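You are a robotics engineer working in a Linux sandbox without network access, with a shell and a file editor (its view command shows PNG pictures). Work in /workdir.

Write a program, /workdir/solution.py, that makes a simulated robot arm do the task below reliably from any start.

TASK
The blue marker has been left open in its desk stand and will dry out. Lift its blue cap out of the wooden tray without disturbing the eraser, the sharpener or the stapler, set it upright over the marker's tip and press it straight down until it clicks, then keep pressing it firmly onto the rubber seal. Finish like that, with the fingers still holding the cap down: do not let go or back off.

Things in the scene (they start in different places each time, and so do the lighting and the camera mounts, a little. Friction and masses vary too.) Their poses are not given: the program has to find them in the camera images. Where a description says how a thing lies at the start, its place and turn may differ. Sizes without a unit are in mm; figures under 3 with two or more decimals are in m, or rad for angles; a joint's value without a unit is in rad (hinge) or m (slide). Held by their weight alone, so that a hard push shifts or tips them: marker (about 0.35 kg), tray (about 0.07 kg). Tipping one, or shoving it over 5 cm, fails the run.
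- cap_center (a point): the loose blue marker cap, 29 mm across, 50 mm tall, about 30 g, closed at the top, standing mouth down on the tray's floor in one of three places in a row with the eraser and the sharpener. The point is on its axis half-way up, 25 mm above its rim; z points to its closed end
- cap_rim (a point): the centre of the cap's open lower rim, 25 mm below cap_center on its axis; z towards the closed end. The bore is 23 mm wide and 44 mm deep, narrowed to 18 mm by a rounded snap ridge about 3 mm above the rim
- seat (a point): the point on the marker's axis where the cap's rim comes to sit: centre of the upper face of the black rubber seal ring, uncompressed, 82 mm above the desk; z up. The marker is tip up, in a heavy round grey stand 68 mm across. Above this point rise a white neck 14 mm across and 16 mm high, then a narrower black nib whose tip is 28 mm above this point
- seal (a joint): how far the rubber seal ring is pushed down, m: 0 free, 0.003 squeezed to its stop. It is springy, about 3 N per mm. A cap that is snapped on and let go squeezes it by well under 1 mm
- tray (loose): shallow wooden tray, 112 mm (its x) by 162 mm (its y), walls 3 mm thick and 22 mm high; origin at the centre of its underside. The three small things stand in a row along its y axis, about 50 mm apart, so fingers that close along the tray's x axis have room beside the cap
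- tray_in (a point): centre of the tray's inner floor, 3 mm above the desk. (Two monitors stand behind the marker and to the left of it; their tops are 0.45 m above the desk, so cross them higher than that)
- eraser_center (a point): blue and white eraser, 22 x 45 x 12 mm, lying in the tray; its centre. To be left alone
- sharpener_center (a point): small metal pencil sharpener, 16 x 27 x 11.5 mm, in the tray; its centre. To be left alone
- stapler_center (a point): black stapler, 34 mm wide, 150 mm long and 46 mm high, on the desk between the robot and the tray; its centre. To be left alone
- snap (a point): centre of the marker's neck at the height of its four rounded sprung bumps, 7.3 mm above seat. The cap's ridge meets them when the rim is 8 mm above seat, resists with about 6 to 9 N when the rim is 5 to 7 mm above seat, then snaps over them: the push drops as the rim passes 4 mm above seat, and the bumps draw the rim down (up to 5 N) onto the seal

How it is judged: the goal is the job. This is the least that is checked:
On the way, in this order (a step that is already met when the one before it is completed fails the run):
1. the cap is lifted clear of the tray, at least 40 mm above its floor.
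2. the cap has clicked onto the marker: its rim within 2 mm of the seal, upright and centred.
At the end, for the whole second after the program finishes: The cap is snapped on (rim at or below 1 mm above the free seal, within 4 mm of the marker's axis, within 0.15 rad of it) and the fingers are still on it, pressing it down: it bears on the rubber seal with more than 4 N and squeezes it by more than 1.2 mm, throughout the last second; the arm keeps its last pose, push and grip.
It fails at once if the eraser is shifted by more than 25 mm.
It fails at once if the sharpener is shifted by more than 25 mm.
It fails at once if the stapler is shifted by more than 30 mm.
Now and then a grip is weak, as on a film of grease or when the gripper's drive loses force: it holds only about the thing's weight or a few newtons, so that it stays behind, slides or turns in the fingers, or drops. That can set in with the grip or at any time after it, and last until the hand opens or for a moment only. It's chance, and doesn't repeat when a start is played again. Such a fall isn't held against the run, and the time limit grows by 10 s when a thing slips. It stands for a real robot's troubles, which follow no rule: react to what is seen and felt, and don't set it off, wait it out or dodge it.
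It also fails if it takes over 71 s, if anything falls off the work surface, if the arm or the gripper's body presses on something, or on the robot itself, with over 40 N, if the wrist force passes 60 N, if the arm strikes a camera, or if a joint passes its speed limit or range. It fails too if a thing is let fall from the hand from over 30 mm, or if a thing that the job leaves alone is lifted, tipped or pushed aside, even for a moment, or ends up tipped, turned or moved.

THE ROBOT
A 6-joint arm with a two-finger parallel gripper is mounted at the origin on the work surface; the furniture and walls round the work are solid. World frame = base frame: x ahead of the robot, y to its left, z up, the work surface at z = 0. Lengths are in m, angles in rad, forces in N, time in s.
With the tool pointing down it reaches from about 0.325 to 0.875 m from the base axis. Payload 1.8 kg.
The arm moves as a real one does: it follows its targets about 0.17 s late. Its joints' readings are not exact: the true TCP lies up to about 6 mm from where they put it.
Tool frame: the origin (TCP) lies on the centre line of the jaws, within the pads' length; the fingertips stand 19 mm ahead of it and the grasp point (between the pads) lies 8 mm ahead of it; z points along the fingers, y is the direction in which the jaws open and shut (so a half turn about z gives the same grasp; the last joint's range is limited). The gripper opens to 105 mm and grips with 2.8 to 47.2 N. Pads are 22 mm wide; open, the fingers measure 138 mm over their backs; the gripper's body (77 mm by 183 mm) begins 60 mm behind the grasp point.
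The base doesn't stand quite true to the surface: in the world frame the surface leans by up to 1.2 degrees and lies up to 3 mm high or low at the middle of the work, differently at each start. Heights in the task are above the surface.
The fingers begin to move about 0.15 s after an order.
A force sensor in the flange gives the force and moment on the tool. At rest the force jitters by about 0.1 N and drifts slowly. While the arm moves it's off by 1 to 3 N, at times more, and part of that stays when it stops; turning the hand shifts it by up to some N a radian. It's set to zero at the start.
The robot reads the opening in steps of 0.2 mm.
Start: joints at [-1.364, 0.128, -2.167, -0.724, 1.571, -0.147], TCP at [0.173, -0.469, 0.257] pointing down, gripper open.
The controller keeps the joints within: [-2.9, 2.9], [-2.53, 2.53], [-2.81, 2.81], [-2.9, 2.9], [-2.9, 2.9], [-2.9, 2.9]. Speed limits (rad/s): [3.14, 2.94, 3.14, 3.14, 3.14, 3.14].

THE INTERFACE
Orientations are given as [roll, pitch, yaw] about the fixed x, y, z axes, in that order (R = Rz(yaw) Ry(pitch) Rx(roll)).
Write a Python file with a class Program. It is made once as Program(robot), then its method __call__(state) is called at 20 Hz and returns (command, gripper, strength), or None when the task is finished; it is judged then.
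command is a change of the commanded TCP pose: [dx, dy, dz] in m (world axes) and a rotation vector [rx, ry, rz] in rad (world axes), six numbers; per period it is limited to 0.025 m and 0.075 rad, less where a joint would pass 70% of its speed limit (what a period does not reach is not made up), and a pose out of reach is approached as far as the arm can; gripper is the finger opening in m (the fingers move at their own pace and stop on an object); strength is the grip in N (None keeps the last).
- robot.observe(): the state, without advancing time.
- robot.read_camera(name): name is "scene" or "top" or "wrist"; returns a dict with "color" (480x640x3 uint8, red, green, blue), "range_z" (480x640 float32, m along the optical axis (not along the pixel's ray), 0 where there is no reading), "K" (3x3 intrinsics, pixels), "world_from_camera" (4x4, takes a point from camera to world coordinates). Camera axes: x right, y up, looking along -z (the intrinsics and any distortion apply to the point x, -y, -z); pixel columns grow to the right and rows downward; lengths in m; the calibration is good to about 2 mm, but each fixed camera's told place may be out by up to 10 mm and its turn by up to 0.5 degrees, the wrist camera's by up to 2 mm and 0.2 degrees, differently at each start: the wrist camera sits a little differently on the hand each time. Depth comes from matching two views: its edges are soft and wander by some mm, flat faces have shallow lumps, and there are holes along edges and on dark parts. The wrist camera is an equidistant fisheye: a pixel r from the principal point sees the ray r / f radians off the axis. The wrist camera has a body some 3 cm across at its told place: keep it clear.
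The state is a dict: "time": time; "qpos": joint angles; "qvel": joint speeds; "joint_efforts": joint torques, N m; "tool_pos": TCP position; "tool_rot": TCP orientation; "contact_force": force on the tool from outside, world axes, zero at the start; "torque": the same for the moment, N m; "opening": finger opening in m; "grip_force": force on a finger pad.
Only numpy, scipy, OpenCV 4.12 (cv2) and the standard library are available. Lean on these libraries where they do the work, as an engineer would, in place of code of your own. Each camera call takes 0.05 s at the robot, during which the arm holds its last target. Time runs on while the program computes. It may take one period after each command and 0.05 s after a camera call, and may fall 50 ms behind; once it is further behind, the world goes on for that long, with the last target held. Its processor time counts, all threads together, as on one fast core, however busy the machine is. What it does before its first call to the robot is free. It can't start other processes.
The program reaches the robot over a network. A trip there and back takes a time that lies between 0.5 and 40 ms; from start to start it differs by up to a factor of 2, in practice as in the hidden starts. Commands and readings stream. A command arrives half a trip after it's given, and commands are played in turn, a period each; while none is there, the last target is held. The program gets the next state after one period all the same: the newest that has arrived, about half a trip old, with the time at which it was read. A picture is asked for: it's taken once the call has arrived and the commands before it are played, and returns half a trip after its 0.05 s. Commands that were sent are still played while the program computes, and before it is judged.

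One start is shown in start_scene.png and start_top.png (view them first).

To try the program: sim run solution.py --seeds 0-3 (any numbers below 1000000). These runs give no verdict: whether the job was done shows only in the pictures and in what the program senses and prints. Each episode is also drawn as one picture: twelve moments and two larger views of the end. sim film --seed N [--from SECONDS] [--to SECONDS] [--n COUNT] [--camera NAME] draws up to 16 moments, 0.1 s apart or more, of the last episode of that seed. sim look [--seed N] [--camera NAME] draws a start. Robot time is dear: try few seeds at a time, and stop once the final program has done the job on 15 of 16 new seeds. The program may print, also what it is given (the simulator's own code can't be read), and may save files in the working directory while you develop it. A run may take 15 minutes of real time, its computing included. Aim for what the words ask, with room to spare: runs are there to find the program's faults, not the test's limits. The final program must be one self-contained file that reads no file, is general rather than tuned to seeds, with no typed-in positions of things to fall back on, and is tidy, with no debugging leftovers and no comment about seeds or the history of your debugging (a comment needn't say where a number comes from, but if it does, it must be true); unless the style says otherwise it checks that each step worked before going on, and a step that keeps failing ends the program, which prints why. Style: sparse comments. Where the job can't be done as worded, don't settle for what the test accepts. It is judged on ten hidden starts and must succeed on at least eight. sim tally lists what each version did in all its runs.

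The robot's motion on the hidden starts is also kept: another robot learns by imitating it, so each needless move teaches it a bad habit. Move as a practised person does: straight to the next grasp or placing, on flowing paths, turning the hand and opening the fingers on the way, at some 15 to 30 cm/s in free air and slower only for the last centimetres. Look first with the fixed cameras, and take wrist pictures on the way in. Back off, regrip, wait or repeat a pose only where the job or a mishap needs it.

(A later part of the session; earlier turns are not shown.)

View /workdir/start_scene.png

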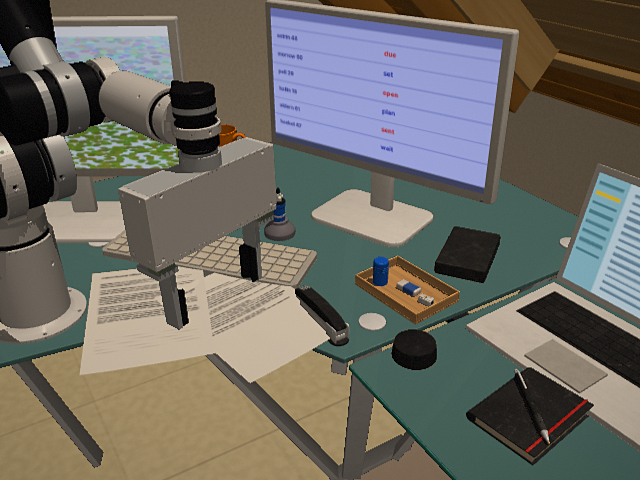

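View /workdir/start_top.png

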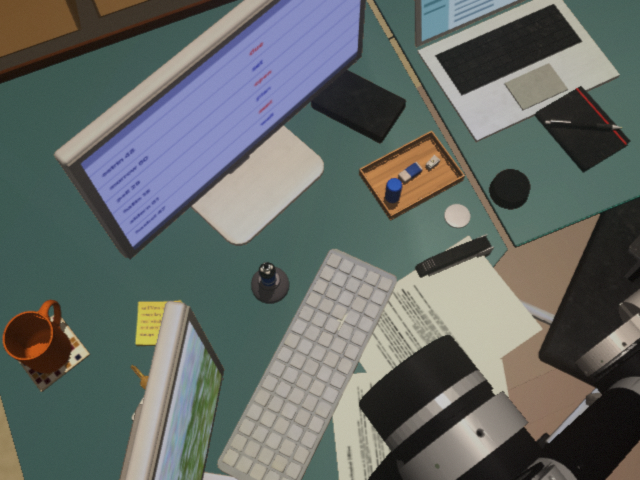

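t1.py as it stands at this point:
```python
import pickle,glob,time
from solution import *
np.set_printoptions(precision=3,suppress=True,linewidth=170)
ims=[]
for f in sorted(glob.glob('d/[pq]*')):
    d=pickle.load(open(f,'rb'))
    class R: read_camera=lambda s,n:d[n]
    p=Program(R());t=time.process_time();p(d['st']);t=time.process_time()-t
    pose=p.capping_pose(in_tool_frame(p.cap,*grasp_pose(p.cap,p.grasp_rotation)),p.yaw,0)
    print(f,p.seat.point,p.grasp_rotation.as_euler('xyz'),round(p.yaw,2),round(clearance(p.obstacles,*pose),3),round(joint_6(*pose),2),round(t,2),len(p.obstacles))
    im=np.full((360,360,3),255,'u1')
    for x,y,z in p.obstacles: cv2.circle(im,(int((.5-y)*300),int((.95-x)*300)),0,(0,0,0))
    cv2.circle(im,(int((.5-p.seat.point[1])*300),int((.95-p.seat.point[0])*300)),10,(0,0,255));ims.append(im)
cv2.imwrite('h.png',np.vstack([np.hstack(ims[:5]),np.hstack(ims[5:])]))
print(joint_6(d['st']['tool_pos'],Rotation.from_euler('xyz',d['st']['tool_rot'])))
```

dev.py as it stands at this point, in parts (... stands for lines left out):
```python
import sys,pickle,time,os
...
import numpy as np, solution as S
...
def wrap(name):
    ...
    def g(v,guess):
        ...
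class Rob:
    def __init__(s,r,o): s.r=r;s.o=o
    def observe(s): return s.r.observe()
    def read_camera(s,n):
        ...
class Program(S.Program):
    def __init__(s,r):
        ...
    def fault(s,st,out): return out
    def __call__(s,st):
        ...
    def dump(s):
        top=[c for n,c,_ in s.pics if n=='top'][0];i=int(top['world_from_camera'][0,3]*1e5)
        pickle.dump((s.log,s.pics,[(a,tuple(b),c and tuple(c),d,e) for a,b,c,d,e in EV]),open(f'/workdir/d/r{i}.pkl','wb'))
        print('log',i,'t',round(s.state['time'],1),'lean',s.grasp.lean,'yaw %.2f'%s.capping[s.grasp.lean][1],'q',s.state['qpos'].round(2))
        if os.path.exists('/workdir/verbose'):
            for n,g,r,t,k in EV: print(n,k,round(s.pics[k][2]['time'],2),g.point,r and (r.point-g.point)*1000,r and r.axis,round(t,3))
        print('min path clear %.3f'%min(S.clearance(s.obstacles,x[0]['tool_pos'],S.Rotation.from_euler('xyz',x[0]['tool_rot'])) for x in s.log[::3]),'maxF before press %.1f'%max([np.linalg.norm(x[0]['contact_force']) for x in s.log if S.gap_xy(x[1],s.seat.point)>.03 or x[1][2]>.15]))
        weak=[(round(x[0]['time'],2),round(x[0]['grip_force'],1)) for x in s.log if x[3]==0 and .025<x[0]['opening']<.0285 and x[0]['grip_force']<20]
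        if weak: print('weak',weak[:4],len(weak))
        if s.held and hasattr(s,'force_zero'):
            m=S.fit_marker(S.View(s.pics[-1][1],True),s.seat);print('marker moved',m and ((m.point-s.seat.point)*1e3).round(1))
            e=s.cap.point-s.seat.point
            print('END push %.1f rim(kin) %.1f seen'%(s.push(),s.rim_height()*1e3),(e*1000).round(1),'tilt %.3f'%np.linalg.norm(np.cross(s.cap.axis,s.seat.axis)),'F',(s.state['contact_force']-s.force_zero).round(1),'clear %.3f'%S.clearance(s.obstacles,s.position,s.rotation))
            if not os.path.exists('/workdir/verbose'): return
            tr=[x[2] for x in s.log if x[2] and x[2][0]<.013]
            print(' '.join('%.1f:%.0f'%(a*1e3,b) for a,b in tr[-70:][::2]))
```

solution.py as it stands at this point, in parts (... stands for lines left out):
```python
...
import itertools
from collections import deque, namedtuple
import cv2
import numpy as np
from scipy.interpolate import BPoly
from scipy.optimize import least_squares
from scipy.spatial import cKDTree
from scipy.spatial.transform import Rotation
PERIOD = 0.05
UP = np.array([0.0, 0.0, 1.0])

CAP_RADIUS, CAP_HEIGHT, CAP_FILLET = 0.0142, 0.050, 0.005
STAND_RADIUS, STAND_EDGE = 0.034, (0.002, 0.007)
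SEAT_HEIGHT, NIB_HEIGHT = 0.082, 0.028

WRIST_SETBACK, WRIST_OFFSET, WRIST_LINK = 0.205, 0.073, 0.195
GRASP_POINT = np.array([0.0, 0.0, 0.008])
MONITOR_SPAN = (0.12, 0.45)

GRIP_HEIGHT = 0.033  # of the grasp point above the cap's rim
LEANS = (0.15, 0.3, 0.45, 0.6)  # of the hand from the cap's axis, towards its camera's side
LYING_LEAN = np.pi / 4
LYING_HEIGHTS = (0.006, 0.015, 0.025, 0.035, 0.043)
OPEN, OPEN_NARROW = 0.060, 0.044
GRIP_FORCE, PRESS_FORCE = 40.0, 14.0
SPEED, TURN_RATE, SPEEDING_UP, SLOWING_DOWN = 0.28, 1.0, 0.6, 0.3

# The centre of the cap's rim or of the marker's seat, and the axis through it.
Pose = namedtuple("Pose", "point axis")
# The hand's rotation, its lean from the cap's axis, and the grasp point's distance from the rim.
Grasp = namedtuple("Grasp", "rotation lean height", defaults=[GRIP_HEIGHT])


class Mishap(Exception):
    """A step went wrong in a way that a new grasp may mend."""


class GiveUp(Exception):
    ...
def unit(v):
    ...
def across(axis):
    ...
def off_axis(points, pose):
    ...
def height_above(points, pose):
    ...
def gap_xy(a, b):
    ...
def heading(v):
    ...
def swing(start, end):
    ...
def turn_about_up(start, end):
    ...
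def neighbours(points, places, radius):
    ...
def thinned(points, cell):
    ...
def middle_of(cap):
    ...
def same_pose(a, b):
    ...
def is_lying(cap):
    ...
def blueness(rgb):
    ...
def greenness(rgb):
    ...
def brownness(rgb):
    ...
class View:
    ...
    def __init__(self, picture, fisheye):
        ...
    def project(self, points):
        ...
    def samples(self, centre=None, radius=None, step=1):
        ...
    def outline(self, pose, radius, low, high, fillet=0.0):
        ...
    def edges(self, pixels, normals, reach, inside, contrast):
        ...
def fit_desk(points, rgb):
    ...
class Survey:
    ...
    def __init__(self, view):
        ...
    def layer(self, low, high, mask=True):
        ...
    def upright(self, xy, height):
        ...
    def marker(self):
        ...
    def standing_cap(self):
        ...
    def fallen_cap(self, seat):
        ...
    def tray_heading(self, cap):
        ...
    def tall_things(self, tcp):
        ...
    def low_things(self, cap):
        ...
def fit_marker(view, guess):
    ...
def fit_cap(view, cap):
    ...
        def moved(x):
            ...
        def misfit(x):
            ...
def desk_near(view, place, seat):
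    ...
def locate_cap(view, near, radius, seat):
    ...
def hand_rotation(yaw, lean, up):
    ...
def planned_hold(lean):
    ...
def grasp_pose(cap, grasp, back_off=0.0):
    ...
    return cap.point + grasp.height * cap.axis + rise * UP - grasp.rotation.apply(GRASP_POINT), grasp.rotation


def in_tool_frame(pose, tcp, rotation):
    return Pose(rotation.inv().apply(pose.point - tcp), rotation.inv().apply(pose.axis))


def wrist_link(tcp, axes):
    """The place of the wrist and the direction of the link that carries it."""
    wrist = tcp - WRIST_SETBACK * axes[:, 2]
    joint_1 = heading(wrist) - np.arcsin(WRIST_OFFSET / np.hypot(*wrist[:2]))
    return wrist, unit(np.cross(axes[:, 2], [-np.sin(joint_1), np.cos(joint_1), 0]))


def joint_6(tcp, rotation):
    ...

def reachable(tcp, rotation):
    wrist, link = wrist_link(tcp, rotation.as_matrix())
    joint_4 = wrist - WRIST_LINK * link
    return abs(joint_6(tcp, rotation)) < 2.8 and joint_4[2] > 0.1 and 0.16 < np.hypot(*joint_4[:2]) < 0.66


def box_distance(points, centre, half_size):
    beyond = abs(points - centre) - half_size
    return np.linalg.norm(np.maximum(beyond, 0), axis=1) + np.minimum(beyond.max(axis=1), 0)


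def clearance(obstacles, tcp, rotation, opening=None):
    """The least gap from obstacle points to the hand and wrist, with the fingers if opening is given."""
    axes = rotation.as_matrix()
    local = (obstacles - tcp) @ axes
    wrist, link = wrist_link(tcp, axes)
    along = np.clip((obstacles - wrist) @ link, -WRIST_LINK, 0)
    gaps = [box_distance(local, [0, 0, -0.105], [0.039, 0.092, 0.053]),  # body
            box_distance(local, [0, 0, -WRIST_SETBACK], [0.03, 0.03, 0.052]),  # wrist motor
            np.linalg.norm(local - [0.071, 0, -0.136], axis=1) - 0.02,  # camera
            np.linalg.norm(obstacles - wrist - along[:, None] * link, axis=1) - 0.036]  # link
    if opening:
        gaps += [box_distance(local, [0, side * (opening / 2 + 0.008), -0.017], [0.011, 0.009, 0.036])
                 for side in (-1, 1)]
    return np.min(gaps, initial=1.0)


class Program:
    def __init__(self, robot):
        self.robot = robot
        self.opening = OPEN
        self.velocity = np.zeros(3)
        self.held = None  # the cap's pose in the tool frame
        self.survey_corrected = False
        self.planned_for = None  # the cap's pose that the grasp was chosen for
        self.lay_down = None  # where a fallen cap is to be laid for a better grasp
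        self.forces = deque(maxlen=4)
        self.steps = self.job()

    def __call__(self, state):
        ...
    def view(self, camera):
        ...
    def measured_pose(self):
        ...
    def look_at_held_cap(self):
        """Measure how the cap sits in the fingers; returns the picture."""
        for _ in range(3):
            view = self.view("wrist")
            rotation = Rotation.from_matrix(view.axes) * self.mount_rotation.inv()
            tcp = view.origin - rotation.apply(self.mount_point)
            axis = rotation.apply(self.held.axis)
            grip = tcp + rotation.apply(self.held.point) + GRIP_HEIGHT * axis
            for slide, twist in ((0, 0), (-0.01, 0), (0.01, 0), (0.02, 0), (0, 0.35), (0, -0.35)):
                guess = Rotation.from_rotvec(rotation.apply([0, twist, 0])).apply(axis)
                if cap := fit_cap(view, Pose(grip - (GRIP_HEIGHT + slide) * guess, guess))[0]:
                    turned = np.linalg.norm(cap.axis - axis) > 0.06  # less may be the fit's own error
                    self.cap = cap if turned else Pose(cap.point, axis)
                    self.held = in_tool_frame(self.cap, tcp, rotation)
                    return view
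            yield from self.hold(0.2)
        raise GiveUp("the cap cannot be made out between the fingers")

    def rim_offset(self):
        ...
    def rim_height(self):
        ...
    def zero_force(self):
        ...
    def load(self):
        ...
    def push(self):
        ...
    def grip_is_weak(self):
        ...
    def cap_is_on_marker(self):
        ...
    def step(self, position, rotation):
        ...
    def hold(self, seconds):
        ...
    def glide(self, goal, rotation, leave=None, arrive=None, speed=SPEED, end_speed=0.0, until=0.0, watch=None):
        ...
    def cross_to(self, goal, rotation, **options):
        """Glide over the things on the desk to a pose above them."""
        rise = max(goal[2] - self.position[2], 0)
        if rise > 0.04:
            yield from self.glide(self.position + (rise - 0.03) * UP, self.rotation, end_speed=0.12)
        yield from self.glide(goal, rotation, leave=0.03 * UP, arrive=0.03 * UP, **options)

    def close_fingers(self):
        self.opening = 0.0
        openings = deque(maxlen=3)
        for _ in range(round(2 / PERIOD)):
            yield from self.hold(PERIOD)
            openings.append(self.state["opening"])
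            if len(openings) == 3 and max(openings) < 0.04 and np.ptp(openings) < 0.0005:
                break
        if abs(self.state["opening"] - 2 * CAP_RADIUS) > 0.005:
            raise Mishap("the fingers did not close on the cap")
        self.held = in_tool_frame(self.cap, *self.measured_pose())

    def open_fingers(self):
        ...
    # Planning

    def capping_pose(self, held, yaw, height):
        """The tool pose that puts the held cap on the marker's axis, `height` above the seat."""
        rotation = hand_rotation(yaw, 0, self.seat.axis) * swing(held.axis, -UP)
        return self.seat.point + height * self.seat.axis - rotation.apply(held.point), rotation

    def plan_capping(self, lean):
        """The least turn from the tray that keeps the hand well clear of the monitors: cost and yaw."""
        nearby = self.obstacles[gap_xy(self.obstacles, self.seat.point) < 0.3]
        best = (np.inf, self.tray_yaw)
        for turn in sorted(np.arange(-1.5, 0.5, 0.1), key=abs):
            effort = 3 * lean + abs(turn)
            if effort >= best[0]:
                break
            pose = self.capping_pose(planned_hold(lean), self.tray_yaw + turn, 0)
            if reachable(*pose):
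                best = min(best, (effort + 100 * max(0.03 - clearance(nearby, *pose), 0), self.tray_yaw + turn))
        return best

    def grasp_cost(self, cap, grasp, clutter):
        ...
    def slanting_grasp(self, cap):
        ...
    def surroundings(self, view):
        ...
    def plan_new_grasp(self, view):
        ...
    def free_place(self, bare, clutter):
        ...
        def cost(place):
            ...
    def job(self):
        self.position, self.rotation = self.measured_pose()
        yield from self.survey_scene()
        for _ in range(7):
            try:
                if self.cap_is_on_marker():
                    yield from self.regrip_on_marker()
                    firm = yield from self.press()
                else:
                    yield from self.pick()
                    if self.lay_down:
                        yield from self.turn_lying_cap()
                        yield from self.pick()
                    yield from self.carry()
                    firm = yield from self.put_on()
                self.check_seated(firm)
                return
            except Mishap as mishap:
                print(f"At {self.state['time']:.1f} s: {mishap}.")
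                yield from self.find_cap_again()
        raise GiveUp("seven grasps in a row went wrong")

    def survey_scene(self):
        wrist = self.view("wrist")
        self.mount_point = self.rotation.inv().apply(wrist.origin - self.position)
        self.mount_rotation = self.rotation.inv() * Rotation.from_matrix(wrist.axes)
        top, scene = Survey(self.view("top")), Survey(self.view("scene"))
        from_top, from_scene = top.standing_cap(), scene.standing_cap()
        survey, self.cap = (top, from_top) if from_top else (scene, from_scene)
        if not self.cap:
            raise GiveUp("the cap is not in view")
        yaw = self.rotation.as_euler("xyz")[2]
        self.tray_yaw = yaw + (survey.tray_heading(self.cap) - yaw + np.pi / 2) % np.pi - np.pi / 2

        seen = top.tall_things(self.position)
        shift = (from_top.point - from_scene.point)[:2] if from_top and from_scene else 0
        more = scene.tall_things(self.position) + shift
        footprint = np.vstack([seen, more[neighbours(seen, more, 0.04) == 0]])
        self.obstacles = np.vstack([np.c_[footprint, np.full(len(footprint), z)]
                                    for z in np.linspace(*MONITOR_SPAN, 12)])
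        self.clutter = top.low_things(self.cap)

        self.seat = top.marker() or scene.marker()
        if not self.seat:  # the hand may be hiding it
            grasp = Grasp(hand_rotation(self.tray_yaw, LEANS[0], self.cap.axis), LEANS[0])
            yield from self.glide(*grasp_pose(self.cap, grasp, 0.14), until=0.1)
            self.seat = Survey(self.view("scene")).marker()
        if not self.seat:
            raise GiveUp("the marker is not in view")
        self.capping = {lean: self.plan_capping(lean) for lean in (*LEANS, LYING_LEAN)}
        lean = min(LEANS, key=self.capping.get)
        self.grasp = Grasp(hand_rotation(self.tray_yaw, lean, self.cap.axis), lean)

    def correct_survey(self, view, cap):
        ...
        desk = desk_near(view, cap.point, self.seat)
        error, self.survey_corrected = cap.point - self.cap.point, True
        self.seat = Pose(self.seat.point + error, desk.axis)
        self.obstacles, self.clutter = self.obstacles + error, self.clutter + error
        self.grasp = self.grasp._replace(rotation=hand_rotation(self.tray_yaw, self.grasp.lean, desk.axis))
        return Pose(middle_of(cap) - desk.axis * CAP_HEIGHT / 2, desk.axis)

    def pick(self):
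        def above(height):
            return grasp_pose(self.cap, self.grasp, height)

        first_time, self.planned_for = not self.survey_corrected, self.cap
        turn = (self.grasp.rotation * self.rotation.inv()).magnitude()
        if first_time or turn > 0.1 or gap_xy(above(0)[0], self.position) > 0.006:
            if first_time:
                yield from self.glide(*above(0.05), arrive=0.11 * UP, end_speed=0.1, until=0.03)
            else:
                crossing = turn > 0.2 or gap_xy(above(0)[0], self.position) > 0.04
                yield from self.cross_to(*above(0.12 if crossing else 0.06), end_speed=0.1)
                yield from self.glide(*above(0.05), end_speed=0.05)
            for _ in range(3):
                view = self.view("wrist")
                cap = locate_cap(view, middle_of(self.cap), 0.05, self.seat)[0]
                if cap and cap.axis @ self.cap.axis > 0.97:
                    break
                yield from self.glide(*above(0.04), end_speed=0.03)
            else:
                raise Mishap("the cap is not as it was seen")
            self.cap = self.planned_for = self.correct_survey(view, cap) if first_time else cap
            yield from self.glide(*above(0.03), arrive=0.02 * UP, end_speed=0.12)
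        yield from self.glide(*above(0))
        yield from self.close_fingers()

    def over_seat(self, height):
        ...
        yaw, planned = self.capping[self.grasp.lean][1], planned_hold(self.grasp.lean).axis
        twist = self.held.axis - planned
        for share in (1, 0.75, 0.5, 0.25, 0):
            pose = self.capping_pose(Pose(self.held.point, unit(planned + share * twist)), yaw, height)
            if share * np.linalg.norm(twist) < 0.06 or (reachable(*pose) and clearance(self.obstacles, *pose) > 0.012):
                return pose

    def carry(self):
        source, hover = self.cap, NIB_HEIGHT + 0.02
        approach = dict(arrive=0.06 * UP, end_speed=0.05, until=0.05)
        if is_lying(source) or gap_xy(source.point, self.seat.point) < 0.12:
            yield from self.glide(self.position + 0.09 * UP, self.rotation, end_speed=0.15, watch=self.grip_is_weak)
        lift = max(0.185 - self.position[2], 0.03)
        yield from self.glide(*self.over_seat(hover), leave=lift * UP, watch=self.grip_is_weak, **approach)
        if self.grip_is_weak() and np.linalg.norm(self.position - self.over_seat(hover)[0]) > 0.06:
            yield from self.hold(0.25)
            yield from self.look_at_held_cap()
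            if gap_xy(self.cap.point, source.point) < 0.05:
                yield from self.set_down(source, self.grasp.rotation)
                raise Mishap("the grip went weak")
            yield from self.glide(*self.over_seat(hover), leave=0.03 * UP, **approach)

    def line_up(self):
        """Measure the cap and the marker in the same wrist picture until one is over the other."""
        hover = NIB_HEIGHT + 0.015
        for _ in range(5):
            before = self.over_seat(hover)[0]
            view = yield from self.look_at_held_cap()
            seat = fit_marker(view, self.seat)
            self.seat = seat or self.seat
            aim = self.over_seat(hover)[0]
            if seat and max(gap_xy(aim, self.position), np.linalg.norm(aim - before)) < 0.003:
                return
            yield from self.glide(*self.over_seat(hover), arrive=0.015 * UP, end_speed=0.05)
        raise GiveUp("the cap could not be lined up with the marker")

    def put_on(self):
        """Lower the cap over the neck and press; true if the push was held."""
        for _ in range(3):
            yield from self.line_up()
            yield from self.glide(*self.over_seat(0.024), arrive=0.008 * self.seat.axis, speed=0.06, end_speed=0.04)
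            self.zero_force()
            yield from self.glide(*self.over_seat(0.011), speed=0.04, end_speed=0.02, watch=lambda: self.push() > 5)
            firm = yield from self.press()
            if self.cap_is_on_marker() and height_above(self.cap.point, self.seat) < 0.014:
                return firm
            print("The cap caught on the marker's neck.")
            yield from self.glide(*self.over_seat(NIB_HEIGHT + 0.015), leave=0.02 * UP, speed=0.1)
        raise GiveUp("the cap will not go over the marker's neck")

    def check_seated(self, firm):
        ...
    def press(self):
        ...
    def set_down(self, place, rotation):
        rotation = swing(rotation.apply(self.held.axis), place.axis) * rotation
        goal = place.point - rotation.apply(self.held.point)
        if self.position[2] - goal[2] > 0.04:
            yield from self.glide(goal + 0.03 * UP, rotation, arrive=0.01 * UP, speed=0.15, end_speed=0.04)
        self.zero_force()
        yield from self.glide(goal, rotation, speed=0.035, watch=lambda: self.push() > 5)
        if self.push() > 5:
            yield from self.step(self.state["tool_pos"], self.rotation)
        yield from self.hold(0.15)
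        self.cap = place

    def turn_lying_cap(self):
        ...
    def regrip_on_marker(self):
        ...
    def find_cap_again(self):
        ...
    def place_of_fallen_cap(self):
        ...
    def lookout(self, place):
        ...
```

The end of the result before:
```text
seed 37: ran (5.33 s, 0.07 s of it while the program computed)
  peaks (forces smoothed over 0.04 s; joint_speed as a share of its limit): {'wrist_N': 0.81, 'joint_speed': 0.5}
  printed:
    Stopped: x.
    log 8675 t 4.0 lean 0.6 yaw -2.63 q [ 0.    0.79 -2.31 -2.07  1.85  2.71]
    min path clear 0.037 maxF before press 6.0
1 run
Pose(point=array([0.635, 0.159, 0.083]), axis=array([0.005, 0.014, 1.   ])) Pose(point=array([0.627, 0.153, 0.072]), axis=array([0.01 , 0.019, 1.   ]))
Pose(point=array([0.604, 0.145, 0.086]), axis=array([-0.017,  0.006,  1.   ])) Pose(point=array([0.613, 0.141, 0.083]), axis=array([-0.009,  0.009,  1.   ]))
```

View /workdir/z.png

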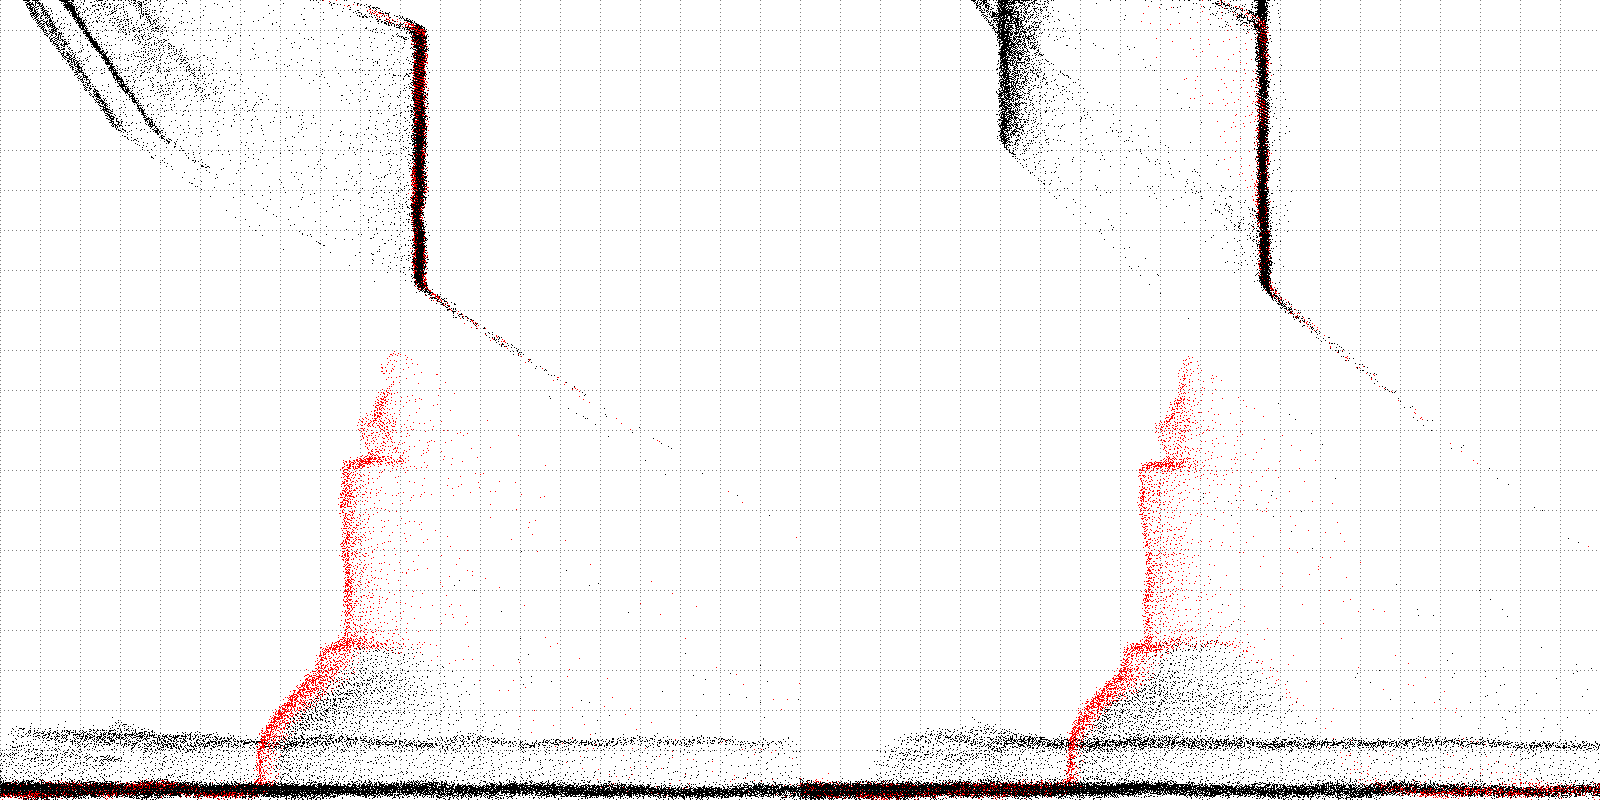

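```bash
cd /workdir; python3 - <<'E'
s=open('solution.py').read()
def between(a,b,new):
    global s
    i=s.index(a);j=s.index(b,i) if b else len(s);s=s[:i]+new+s[j:]
def rep(a,b):
    global s
    assert a in s,a
    s=s.replace(a,b)
rep("MONITOR_SPAN = (0.12, 0.45)\n","MONITOR_SPAN = (0.12, 0.45)\nLEAST_ROOM = 0.028  # between the marker's axis and a monitor, to put the cap on where it stands\n")
rep('''    def close_fingers(self):
        self.opening = 0.0''','''    def close_fingers(self):
        self.opening = 0.0''')
rep('''                break
        if abs(self.state["opening"] - 2''','''                break

    def grip_cap(self):
        yield from self.close_fingers()
        if abs(self.state["opening"] - 2''')
rep("        yield from self.glide(*above(0))\n        yield from self.close_fingers()","        yield from self.glide(*above(0))\n        yield from self.grip_cap()")
rep("        self.zero_force()\n        yield from self.close_fingers()","        self.zero_force()\n        yield from self.grip_cap()")
between("        self.capping = {lean","    def pick(self)",'''
    def correct_survey(self, error):
        """Shift all that the fixed cameras saw by the first error that the wrist camera finds."""
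        if not self.survey_corrected:
            self.survey_corrected = True
            self.cap, self.seat = (Pose(pose.point + error, pose.axis) for pose in (self.cap, self.seat))
            self.obstacles, self.clutter = self.obstacles + error, self.clutter + error

    def make_room(self):
        """Draw the marker out from under a monitor if there is no room for the cap above it."""
        distance = gap_xy(self.obstacles, self.seat.point)
        if np.sum(distance < LEAST_ROOM) < 36:
            return
        face = self.obstacles[distance < 0.1, :2]
        normal = np.linalg.svd(face - face.mean(axis=0), full_matrices=False)[2][1]
        away = np.r_[-normal * np.sign(normal @ self.seat.point[:2]), 0]
        shift = min(0.045 - np.median((self.seat.point[:2] - face) @ away[:2]), 0.035) * away
        print("The marker stands under a monitor: drawing it out.")

        def on_barrel(rotation, back_off=0.0):
            grip = self.seat.point - 0.014 * UP + 0.006 * away + back_off * (away + UP)
            return grip - rotation.apply(GRASP_POINT), rotation

        rotations = [hand_rotation(heading(away) + turn, lean, self.seat.axis)
                     for turn in np.arange(0, 0.6, 0.05) for lean in (0.6, 0.7, 0.8)]
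        rotation = max(rotations, key=lambda r: clearance(self.obstacles, *on_barrel(r)) + reachable(*on_barrel(r)))
        if not reachable(*on_barrel(rotation)) or clearance(self.obstacles, *on_barrel(rotation)) < 0:
            raise GiveUp("the marker is too far under the monitor to reach")
        goal = None
        for _ in range(4):
            yield from self.glide(*on_barrel(rotation, 0.07), end_speed=0.08)
            seat = fit_marker(self.view("wrist"), self.seat)
            if not seat:
                continue
            self.correct_survey(seat.point - self.seat.point)
            self.seat, goal = seat, seat.point + shift if goal is None else goal
            move = goal - seat.point
            if gap_xy(goal, seat.point) < 0.008:
                self.clutter[gap_xy(self.clutter, goal - shift) < 0.05] += shift
                return
            yield from self.glide(*on_barrel(rotation), speed=0.12)
            yield from self.close_fingers()
            yield from self.glide(self.position + move, rotation, leave=0.008 * UP, arrive=0.008 * UP, speed=0.05)
            yield from self.hold(0.1)
            yield from self.open_fingers()
            self.seat, self.opening = Pose(goal, seat.axis), OPEN
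        raise GiveUp("the marker could not be drawn out from under the monitor")

    def plan_first_grasp(self):
        self.capping = {lean: self.plan_capping(lean) for lean in (*LEANS, LYING_LEAN)}
        lean = min(LEANS, key=self.capping.get)
        self.grasp = Grasp(hand_rotation(self.tray_yaw, lean, self.cap.axis), lean)

''')
rep("        yield from self.survey_scene()\n","        yield from self.survey_scene()\n        yield from self.make_room()\n        self.plan_first_grasp()\n")
rep("first_time, self.planned_for = not self.survey_corrected, self.cap","first_time, self.planned_for = self.planned_for is None, self.cap")
rep('''                view = self.view("wrist")
                cap = locate_cap(view, middle_of(self.cap), 0.05, self.seat)[0]''','''                cap = locate_cap(self.view("wrist"), middle_of(self.cap), 0.05, self.seat)[0]''')
rep("            self.cap = self.planned_for = self.correct_survey(view, cap) if first_time else cap\n",'''            if first_time:
                self.correct_survey(cap.point - self.cap.point)
                self.grasp = self.grasp._replace(rotation=hand_rotation(self.tray_yaw, self.grasp.lean, cap.axis))
            self.cap = self.planned_for = cap
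''')
rep("if cap and cap.axis @ self.cap.axis > 0.97:","if cap and cap.axis @ self.cap.axis > 0.97:")
rep("if np.sum(distance < LEAST_ROOM) < 36:","if len(np.unique(self.obstacles[distance < LEAST_ROOM, :2], axis=0)) < 3:")
open('solution.py','w').write(s)
E
sim run dev.py --seeds 12,37,40 | grep -v drawn | sed 's/(forces smoothed.*limit)//'
```

```text
seed 12: stopped at 4.07 s: the arm or the gripper's body pressed on something with over 40 N (arm upper on monitor_side_c0) (4.07 s, 0.07 s of it while the program computed)
  peaks : {'wrist_N': 0.76, 'joint_speed': 0.57}
  printed:
    The marker stands under a monitor: drawing it out.
seed 37: stopped at 3.97 s: the arm or the gripper's body pressed on something with over 40 N (arm upper on monitor_side_c0) (3.97 s, 0.07 s of it while the program computed)
  peaks : {'wrist_N': 1.93, 'joint_speed': 0.57}
  printed:
    The marker stands under a monitor: drawing it out.
seed 40: ran (11.57 s, 0.11 s of it while the program computed)
  peaks : {'wrist_N': 14.82, 'joint_speed': 0.45}
  printed:
    The cap is on and held down with 12 N.
    log 6490 t 9.2 lean 0.15 yaw -2.74 q [ 0.05  0.68 -2.09 -1.32  1.61  2.79]
    min path clear 0.022 maxF before press 2.8
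    marker moved [ 0.3 -0.6  0.2]
    END push 12.4 rim(kin) -2.5 seen [-0.1 -0.8 -2.5] tilt 0.005 F [-2.7 -0.1 12.5] clear 0.026
    tail push 11.6..12.2 grip 40
3 run
```

```bash
cd /workdir; cp pics/$(ls -t pics | grep _37 | head -1) h.png; cat > t8.py <<'E'
import pickle,glob,numpy as np
from solution import *
np.set_printoptions(precision=4,suppress=True,linewidth=200)
Q=[];P=[];Z=[]
for r in ('8261','4479','3749'):
  for st,*_ in pickle.load(open(f'd/r{r}.pkl','rb'))[0][::5]: Q.append(st['qpos']);P.append(st['tool_pos']);Z.append(Rotation.from_euler('xyz',st['tool_rot']).apply(UP))
Q,P,Z=map(np.array,(Q,P,Z))
def res(x):
    h,a,b,c,d,off,r0=x;t2=Q[:,1];t3=Q[:,1]-Q[:,2];t4=t3+Q[:,3]
    r=r0+a*np.sin(t2)+b*np.sin(t3)+c*np.sin(t4);z=h+a*np.cos(t2)+b*np.cos(t3)+c*np.cos(t4)
    W=np.c_[r*np.cos(Q[:,0])-off*np.sin(Q[:,0]),r*np.sin(Q[:,0])+off*np.cos(Q[:,0]),z]
    return (W+d*Z-P).ravel()
s=least_squares(res,[.29,.39,.33,.195,.205,.073,0]);print(s.x,s.fun.std())
im=np.full((900,1800,3),255,'u1')
for f in ('4479',):
  log,pics,_=pickle.load(open(f'd/r{f}.pkl','rb'))
  for n,c,st in pics[3:]:
    if n=='wrist':continue
    q=st['qpos'];print(n,q);e=np.array([[np.cos(q[0]),np.sin(q[0]),0],[-np.sin(q[0]),np.cos(q[0]),0],[0,0,1]])
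    p,_=View(c,False).samples();p=p@e.T;p=p[(abs(p[:,1])<.3)&(p[:,2]>.2)]
    for a,b,off in((p[:,0]+.2,p[:,2],0),(p[:,0]+.2,p[:,1]+.4,900)):
        u=(a*1000).astype(int);v=(900-b*1000).astype(int);k=(u>=0)&(u<900)&(v>=0)&(v<900);im[v[k],u[k]+off]=(0,0,0) if n=='scene' else (0,0,255)
for g in range(0,1800,50): im[::4,g]=128;im[g%900,::4]=128
cv2.imwrite('z.png',im)
E
python3 t8.py
```

View /workdir/z.png

View /workdir/h.png

```text
[ 0.277   0.3937  0.3212  0.2038  0.1972  0.0731 -0.    ] 2.366808459052383e-12
top [-0.2063  0.3814 -2.1542 -0.9413  1.6982  1.3548]
scene [-0.2063  0.3814 -2.1542 -0.9413  1.6982  1.3548]
```

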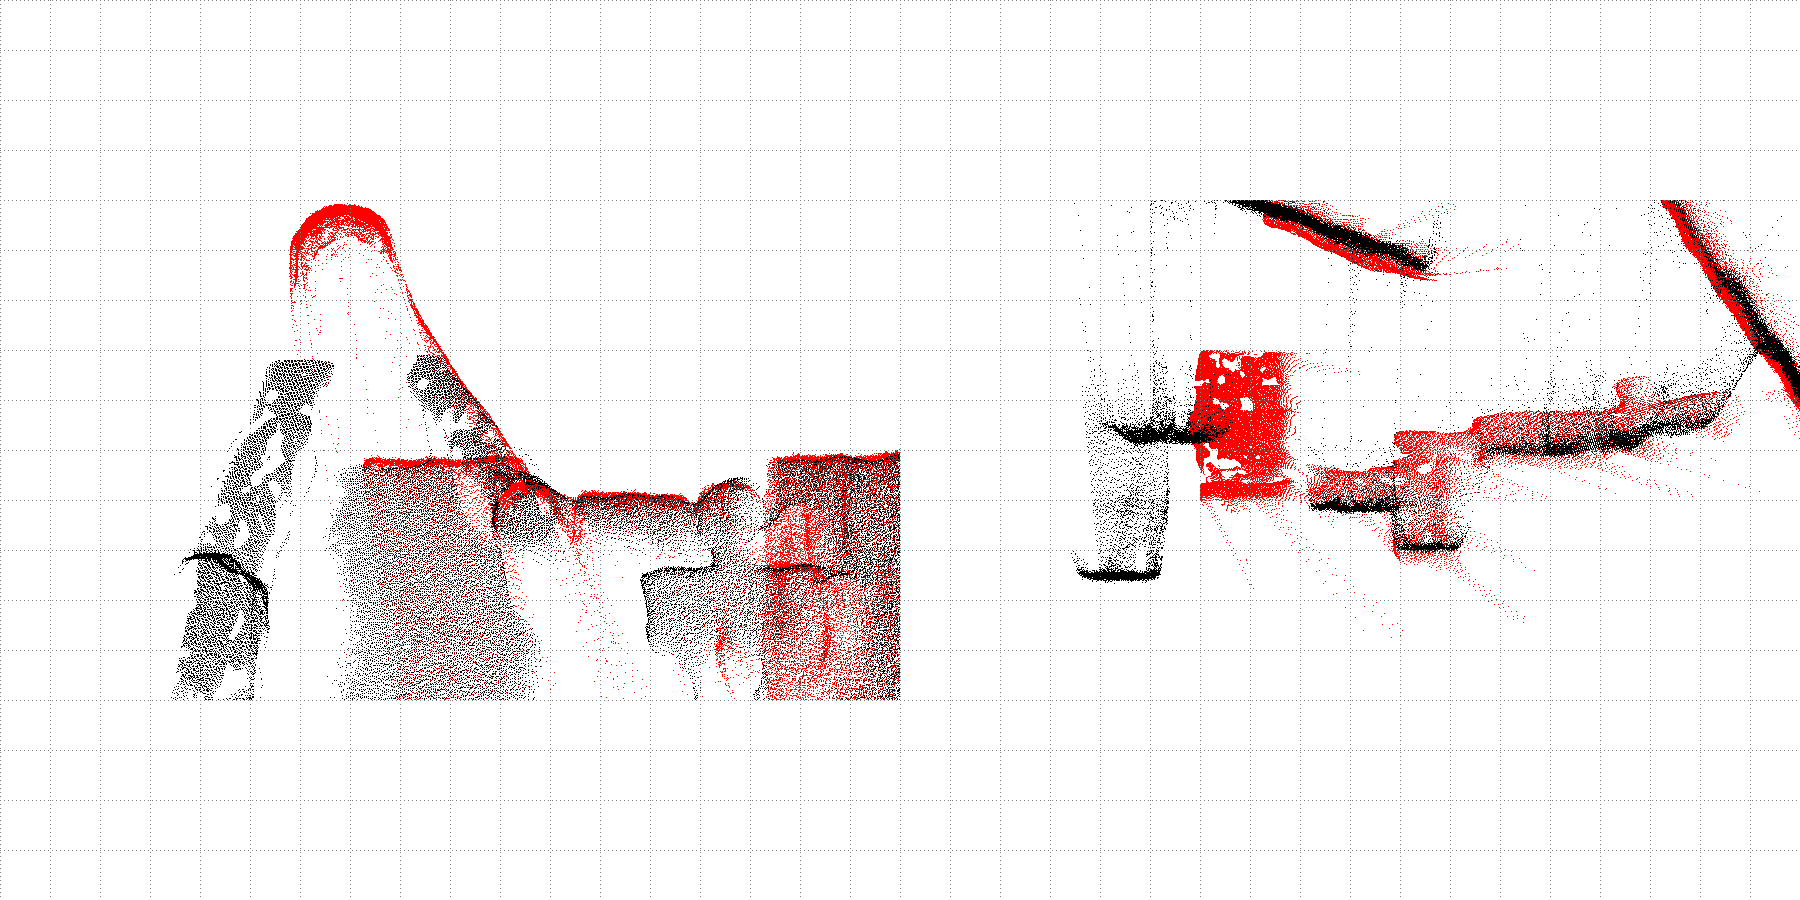

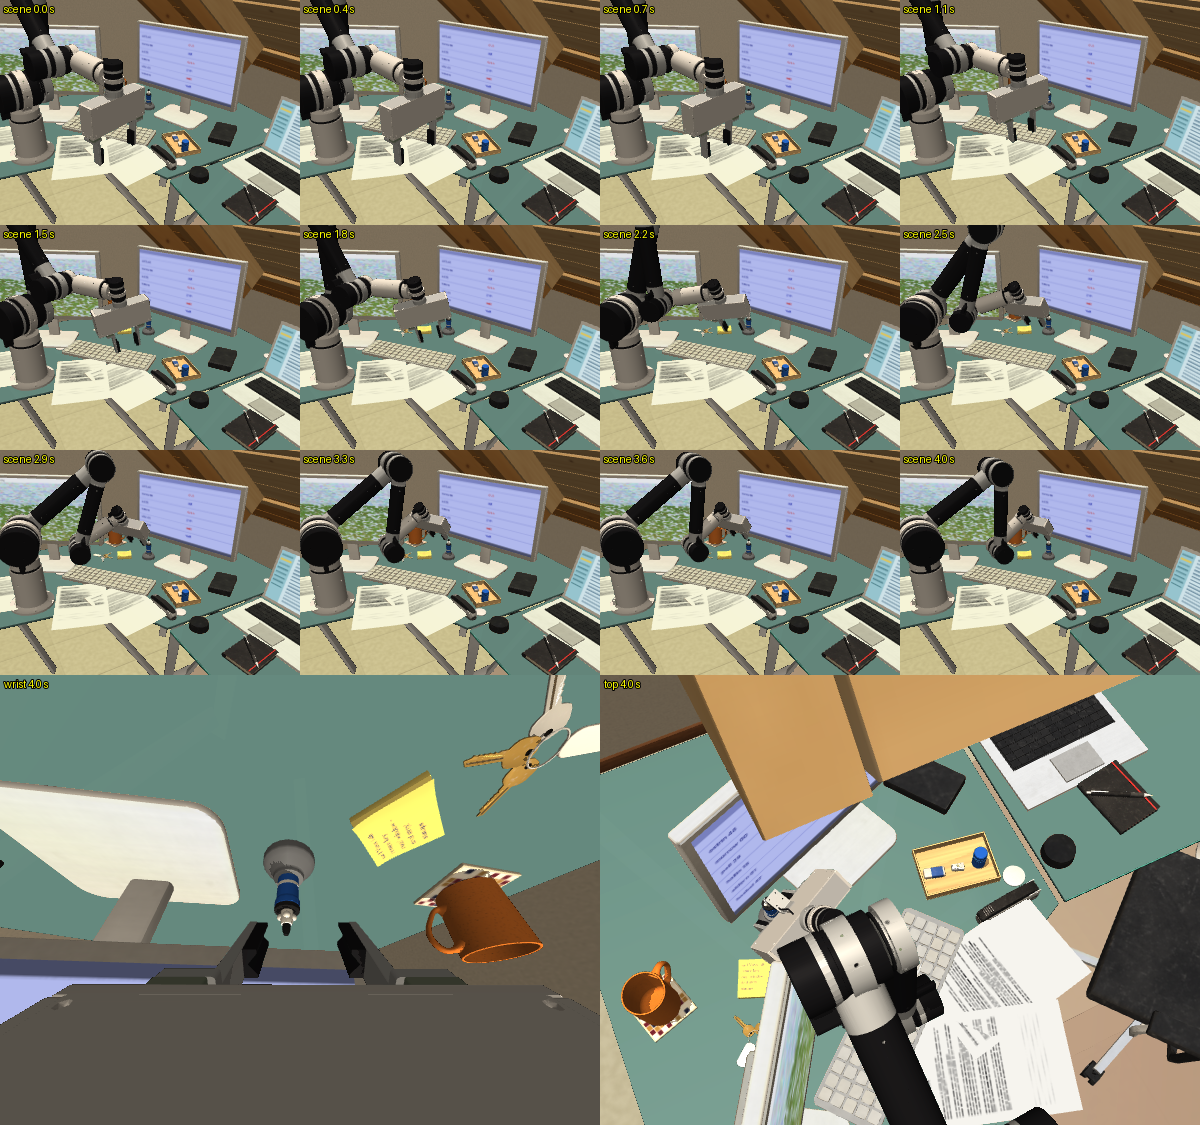

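```bash
cd /workdir; python3 - <<'E'
s=open('solution.py').read()
def between(a,b,new):
    global s
    i=s.index(a);j=s.index(b,i) if b else len(s);s=s[:i]+new+s[j:]
def rep(a,b):
    global s
    assert a in s,a
    s=s.replace(a,b)
rep("WRIST_SETBACK, WRIST_OFFSET, WRIST_LINK = 0.205, 0.073, 0.195","SHOULDER_HEIGHT, UPPER_ARM, FOREARM = 0.277, 0.394, 0.321\nWRIST_LINK, WRIST_OFFSET, WRIST_SETBACK = 0.204, 0.073, 0.197")
between("def wrist_link","def box_distance",'''def arm_posture(tcp, axes):
    """The arm's plane as rows (outwards, left, up), the wrist, the direction of its link, and joint 4 in the plane."""
    wrist = tcp - WRIST_SETBACK * axes[:, 2]
    joint_1 = heading(wrist) - np.arcsin(WRIST_OFFSET / np.hypot(*wrist[:2]))
    plane = np.array([[np.cos(joint_1), np.sin(joint_1), 0], [-np.sin(joint_1), np.cos(joint_1), 0], UP])
    link = unit(np.cross(axes[:, 2], plane[1]))
    return plane, wrist, link, (plane @ (wrist - WRIST_LINK * link))[::2]


def elbow_in_plane(joint_4):
    reach = joint_4 - [0, SHOULDER_HEIGHT]
    span = np.linalg.norm(reach)
    cosine = (UPPER_ARM ** 2 + span ** 2 - FOREARM ** 2) / (2 * UPPER_ARM * span)
    rise = heading(reach) + np.arccos(np.clip(cosine, -1, 1))
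    return UPPER_ARM * np.array([np.cos(rise), np.sin(rise)]) + [0, SHOULDER_HEIGHT]


def joint_6(tcp, rotation):
    axes = rotation.as_matrix()
    return -heading(arm_posture(tcp, axes)[2] @ axes)


def reachable(tcp, rotation):
    out, up = arm_posture(tcp, rotation.as_matrix())[3]
    return abs(joint_6(tcp, rotation)) < 2.8 and up > 0.1 and 0.15 < out < 0.65


''')
rep('''    wrist, link = wrist_link(tcp, axes)
    along = np.clip((obstacles - wrist) @ link, -WRIST_LINK, 0)
''','''    plane, wrist, link, joint_4 = arm_posture(tcp, axes)
    along = np.clip((obstacles - wrist) @ link, -WRIST_LINK, 0)
    in_plane = obstacles @ plane.T
    at_elbow = np.c_[gap_xy(in_plane[:, ::2], elbow_in_plane(joint_4)), in_plane[:, 1]]
''')
rep("axis=1) - 0.036]  # link","axis=1) - 0.036,  # wrist link\n            box_distance(at_elbow, [0, 0.075], [0.054, 0.08])]  # elbow drum")
rep("[0.03, 0.03, 0.052]","[0.03, 0.03, 0.06]")
rep("to the hand and wrist, with","to the hand and arm, with")
rep("self.seat.point) < 0.3]\n        best","self.seat.point) < 0.35]\n        best")
open('solution.py','w').write(s)
E
cat > t9.py <<'E'
import pickle,glob,numpy as np
from solution import *
np.set_printoptions(precision=0,suppress=True,linewidth=200)
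for r,true in (('8675',[.627,.153,.072]),('3749',[.613,.141,.083])):
  log,pics,ev=pickle.load(open(f'd/r{r}.pkl','rb'))
  class R: read_camera=lambda s,n:[c for m,c,_ in pics if m==n][0]
  p=Program(R());p(pics[0][2]);print(r,p.seat.point*1e3,np.array(true)*1e3)
  print('logged min',min(clearance(p.obstacles,x[0]['tool_pos'],Rotation.from_euler('xyz',x[0]['tool_rot'])) for x in log[::3]))
  o1=p.obstacles[p.obstacles[:,0]>.5];o2=p.obstacles[p.obstacles[:,0]<.5];away=np.array([-.926,-.377,0])
  for dz in(-.014,-.005):
   for lean in(.45,.5,.55,.6,.7):
    row=[]
    for yaw in(-2.75,-2.7,-2.6,-2.5):
        R_=hand_rotation(yaw,lean,p.seat.axis);t=p.seat.point+dz*UP+.006*away-R_.apply(GRASP_POINT)
        row.append('%4.0f %4.0f %.2f|'%(clearance(o1,t,R_)*1e3,clearance(o2,t,R_)*1e3,joint_6(t,R_)))
    print(dz,lean,*row)
E
python3 t9.py
```

```text
The marker stands under a monitor: drawing it out.
Stopped: the marker is too far under the monitor to reach.
8675 [635. 159.  83.] [627. 153.  72.]
logged min 0.037092072297225914
-0.014 0.45   -5   -8 2.87|   -7   -5 2.81|  -14   -2 2.71|  -16    2 2.60|
-0.014 0.5   -2  -16 2.87|   -3  -13 2.82|  -10   -8 2.71|  -16   -5 2.60|
-0.014 0.55    2  -19 2.87|    0  -16 2.82|   -6   -9 2.71|  -13   -3 2.61|
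-0.014 0.6    5  -18 2.87|    3  -17 2.82|   -3  -12 2.72|   -9   -5 2.61|
-0.014 0.7   12  -20 2.88|   10  -15 2.83|    3   -6 2.73|   -2    2 2.63|
-0.005 0.45   -5   -1 2.87|   -6   -0 2.81|   -9    2 2.71|  -12    8 2.60|
-0.005 0.5   -4  -10 2.87|   -5   -9 2.82|   -8   -4 2.71|  -12    1 2.60|
-0.005 0.55   -2  -16 2.87|   -3  -15 2.82|   -7   -9 2.71|  -11   -3 2.61|
-0.005 0.6    0  -17 2.87|   -1  -14 2.82|   -5  -10 2.72|   -9   -5 2.61|
-0.005 0.7    7  -20 2.88|    5  -15 2.83|   -1   -6 2.73|   -7    2 2.63|
The marker stands under a monitor: drawing it out.
3749 [604. 145.  86.] [613. 141.  83.]
logged min 0.0014849565370553296
-0.014 0.45    9   -8 2.85|    8   -6 2.79|    4   -3 2.69|   -3    2 2.58|
-0.014 0.5   12  -11 2.85|   12   -8 2.80|    7   -1 2.69|   -0    4 2.58|
-0.014 0.55   15   -9 2.85|   15   -5 2.80|   10    2 2.69|    3    8 2.58|
-0.014 0.6   19   -7 2.86|   18   -3 2.80|   13    5 2.70|    6   12 2.59|
-0.014 0.7   26   -3 2.87|   25    2 2.81|   20   11 2.71|   11   19 2.60|
-0.005 0.45    7   -2 2.85|    7   -1 2.79|    4    3 2.69|    0   10 2.58|
-0.005 0.5   11  -10 2.85|   10   -8 2.80|    7   -1 2.69|    2    4 2.58|
-0.005 0.55   14   -9 2.85|   14   -5 2.80|   10    2 2.69|    4    8 2.58|
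-0.005 0.6   18   -7 2.86|   17   -3 2.80|   13    5 2.70|    6   12 2.59|
-0.005 0.7   25   -3 2.87|   24    2 2.81|   19   11 2.71|   11   19 2.60|
```

```bash
cd /workdir; python3 - <<'E'
s=open('solution.py').read()
def between(a,b,new):
    global s
    i=s.index(a);j=s.index(b,i) if b else len(s);s=s[:i]+new+s[j:]
def rep(a,b):
    global s
    assert a in s,a
    s=s.replace(a,b)
between("LEAST_ROOM =","\nGRIP_HEIGHT","")
between("    def make_room","    def plan_first_grasp","")
rep("        yield from self.make_room()\n","")
rep('''    def plan_first_grasp(self):
''','''    def plan_first_grasp(self):
        if self.room_at_marker() < 0.01:
            raise GiveUp("the marker stands under a monitor, with no room for the cap above it")
''')
rep('''    def plan_capping''','''    def room_at_marker(self):
        """The distance from the marker's axis to the nearest monitor, a few stray points aside."""
        return np.sort(np.unique(gap_xy(self.obstacles, self.seat.point)))[2]

    def plan_capping''')
rep('''                break

    def grip_cap(self):
        yield from self.close_fingers()
''','''                break
''');s=s.replace("self.grip_cap()","self.close_fingers()")
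between("    def correct_survey","    def plan_first_grasp",'''    def correct_survey(self, cap):
        """Shift all that the fixed cameras saw by their error at the cap, and take the desk's slope anew."""
        error = cap.point - self.cap.point
        self.seat = Pose(self.seat.point + error, cap.axis)
        self.obstacles, self.clutter = self.obstacles + error, self.clutter + error
        self.grasp = self.grasp._replace(rotation=hand_rotation(self.tray_yaw, self.grasp.lean, cap.axis))

''')
between("                self.correct_survey(cap.point","            self.cap = self.planned_for","                self.correct_survey(cap)\n")
rep("        self.survey_corrected = False\n","")
between("    def carry(self)","    def line_up",'''    def carry(self):
        def near_marker():
            tcp, rotation = self.over_seat(NIB_HEIGHT + 0.02)
            stand_off = max(0.03 - self.room_at_marker(), 0)  # until the wrist camera has placed the marker
            return tcp + stand_off * unit(rotation.apply([1, 0, 0]) * [1, 1, 0]), rotation

        source = self.cap
        approach = dict(arrive=0.06 * UP, end_speed=0.05, until=0.05)
        if is_lying(source) or gap_xy(source.point, self.seat.point) < 0.12:
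            yield from self.glide(self.position + 0.09 * UP, self.rotation, end_speed=0.15, watch=self.grip_is_weak)
        lift = max(0.185 - self.position[2], 0.03)
        yield from self.glide(*near_marker(), leave=lift * UP, watch=self.grip_is_weak, **approach)
        if self.grip_is_weak() and np.linalg.norm(self.position - near_marker()[0]) > 0.06:
            yield from self.hold(0.25)
            yield from self.look_at_held_cap()
            if gap_xy(self.cap.point, source.point) < 0.05:
                yield from self.set_down(source, self.grasp.rotation)
                raise Mishap("the grip went weak")
            yield from self.glide(*near_marker(), leave=0.03 * UP, **approach)

''')
rep("[0, 0.075], [0.054, 0.08]","[0, 0.08], [0.054, 0.082]")
rep("np.sort(np.unique(gap_xy(self.obstacles, self.seat.point)))[2]","np.unique(gap_xy(self.obstacles, self.seat.point))[2]")
open('solution.py','w').write(s)
E
cat > t1.py <<'E'
import pickle,glob,solution as N,old as O,numpy as np
for f in sorted(glob.glob('d/*')):
    d=pickle.load(open(f,'rb'))
    if f[2]=='w':continue
    if f[2]=='r': pics=d[1];d={n:[c for m,c,_ in pics if m==n][0] for n in('top','scene','wrist')};d['st']=pics[0][2]
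    class R: read_camera=lambda s,n:d[n]
    p=N.Program(R());r=p(d['st']);q=O.Program(R());q(d['st'])
    if r is None: print(f,p.room_at_marker());continue
    l=p.grasp.lean;y=p.capping[l][1];print(f[2:7],p.seat.point.round(3),'room %.3f'%p.room_at_marker(),l,'%.2f'%y,'clear %.3f'%N.clearance(p.obstacles,*p.capping_pose(N.planned_hold(l),y,0)),'old',q.grasp.lean,'%.2f'%q.capping[q.grasp.lean][1])
E
OMP_NUM_THREADS=1 python3 t1.py; python3 -m pyflakes solution.py 2>/dev/null; awk 'length>120' solution.py; sed -n 1,45p solution.py
```

```text
p0_86 [0.478 0.075 0.09 ] room 0.130 0.15 -1.48 clear 0.055 old 0.15 -1.48
p1_86 [0.532 0.107 0.088] room 0.107 0.15 -2.16 clear 0.030 old 0.15 -2.16
p2_86 [0.496 0.076 0.079] room 0.146 0.15 -1.62 clear 0.048 old 0.15 -1.62
p3_86 [0.519 0.06  0.082] room 0.127 0.15 -1.70 clear 0.035 old 0.15 -1.70
p4_90 [0.541 0.009 0.075] room 0.127 0.15 -1.76 clear 0.032 old 0.15 -1.76
p5_90 [0.473 0.14  0.075] room 0.111 0.3 -1.31 clear 0.034 old 0.3 -1.31
q10_1 [ 0.548 -0.13   0.072] room 0.173 0.15 -1.45 clear 0.074 old 0.15 -1.45
q7_16 [0.435 0.131 0.08 ] room 0.078 0.3 -1.07 clear 0.029 old 0.3 -1.07
q8_16 [0.604 0.145 0.086] room 0.016 0.45 -2.61 clear 0.006 old 0.6 -2.61
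q9_16 [0.482 0.123 0.078] room 0.121 0.15 -1.28 clear 0.032 old 0.15 -1.28
r2537 [0.516 0.076 0.078] room 0.124 0.15 -1.70 clear 0.030 old 0.15 -1.70
r2892 [0.443 0.094 0.065] room 0.107 0.15 -1.60 clear 0.036 old 0.15 -1.60
r3425 [0.538 0.016 0.075] room 0.131 0.15 -1.41 clear 0.035 old 0.15 -1.41
r3749 [0.604 0.145 0.086] room 0.016 0.45 -2.61 clear 0.006 old 0.6 -2.61
r4479 [ 0.534 -0.027  0.075] room 0.148 0.15 -1.56 clear 0.049 old 0.15 -1.56
r4877 [0.542 0.005 0.071] room 0.136 0.15 -1.51 clear 0.039 old 0.15 -1.51
r5072 [0.528 0.01  0.084] room 0.141 0.15 -1.64 clear 0.046 old 0.15 -1.64
r5815 [0.58  0.129 0.084] room 0.061 0.3 -2.63 clear 0.026 old 0.3 -2.63
r5916 [0.512 0.081 0.076] room 0.128 0.15 -1.43 clear 0.029 old 0.15 -1.43
r5945 [0.432 0.133 0.071] room 0.066 0.3 -0.96 clear 0.032 old 0.3 -0.96
r6212 [0.572 0.117 0.072] room 0.061 0.3 -2.72 clear 0.035 old 0.3 -2.72
r6490 [0.569 0.104 0.071] room 0.061 0.15 -2.74 clear 0.026 old 0.15 -2.74
r6681 [0.435 0.131 0.08 ] room 0.078 0.3 -1.07 clear 0.029 old 0.3 -1.07
r7661 [0.491 0.116 0.077] room 0.124 0.15 -1.47 clear 0.035 old 0.15 -1.47
r7925 [0.478 0.075 0.09 ] room 0.130 0.15 -1.48 clear 0.055 old 0.15 -1.48
r8261 [0.541 0.004 0.091] room 0.155 0.15 -1.56 clear 0.048 old 0.15 -1.56
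Stopped: the marker stands under a monitor, with no room for the cap above it.
d/r8675.pkl 0.007900485642328184
r9178 [0.473 0.14  0.075] room 0.111 0.3 -1.31 clear 0.034 old 0.3 -1.31
"""Take the marker's cap out of the tray, click it onto the marker and hold it down."""
import itertools
from collections import deque, namedtuple

import cv2
import numpy as np
from scipy.interpolate import BPoly
from scipy.optimize import least_squares
from scipy.spatial import cKDTree
from scipy.spatial.transform import Rotation

PERIOD = 0.05
UP = np.array([0.0, 0.0, 1.0])

CAP_RADIUS, CAP_HEIGHT, CAP_FILLET = 0.0142, 0.050, 0.005
STAND_RADIUS, STAND_EDGE = 0.034, (0.002, 0.007)
SEAT_HEIGHT, NIB_HEIGHT = 0.082, 0.028

SHOULDER_HEIGHT, UPPER_ARM, FOREARM = 0.277, 0.394, 0.321
WRIST_LINK, WRIST_OFFSET, WRIST_SETBACK = 0.204, 0.073, 0.197
GRASP_POINT = np.array([0.0, 0.0, 0.008])
MONITOR_SPAN = (0.12, 0.45)

GRIP_HEIGHT = 0.033  # of the grasp point above the cap's rim
LEANS = (0.15, 0.3, 0.45, 0.6)  # of the hand from the cap's axis, towards its camera's side
LYING_LEAN = np.pi / 4
LYING_HEIGHTS = (0.006, 0.015, 0.025, 0.035, 0.043)
OPEN, OPEN_NARROW = 0.060, 0.044
GRIP_FORCE, PRESS_FORCE = 40.0, 14.0
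SPEED, TURN_RATE, SPEEDING_UP, SLOWING_DOWN = 0.28, 1.0, 0.6, 0.3

# The centre of the cap's rim or of the marker's seat, and the axis through it.
Pose = namedtuple("Pose", "point axis")
# The hand's rotation, its lean from the cap's axis, and the grasp point's distance from the rim.
Grasp = namedtuple("Grasp", "rotation lean height", defaults=[GRIP_HEIGHT])


class Mishap(Exception):
    """A step went wrong in a way that a new grasp may mend."""


class GiveUp(Exception):
    """The job cannot be finished."""
```

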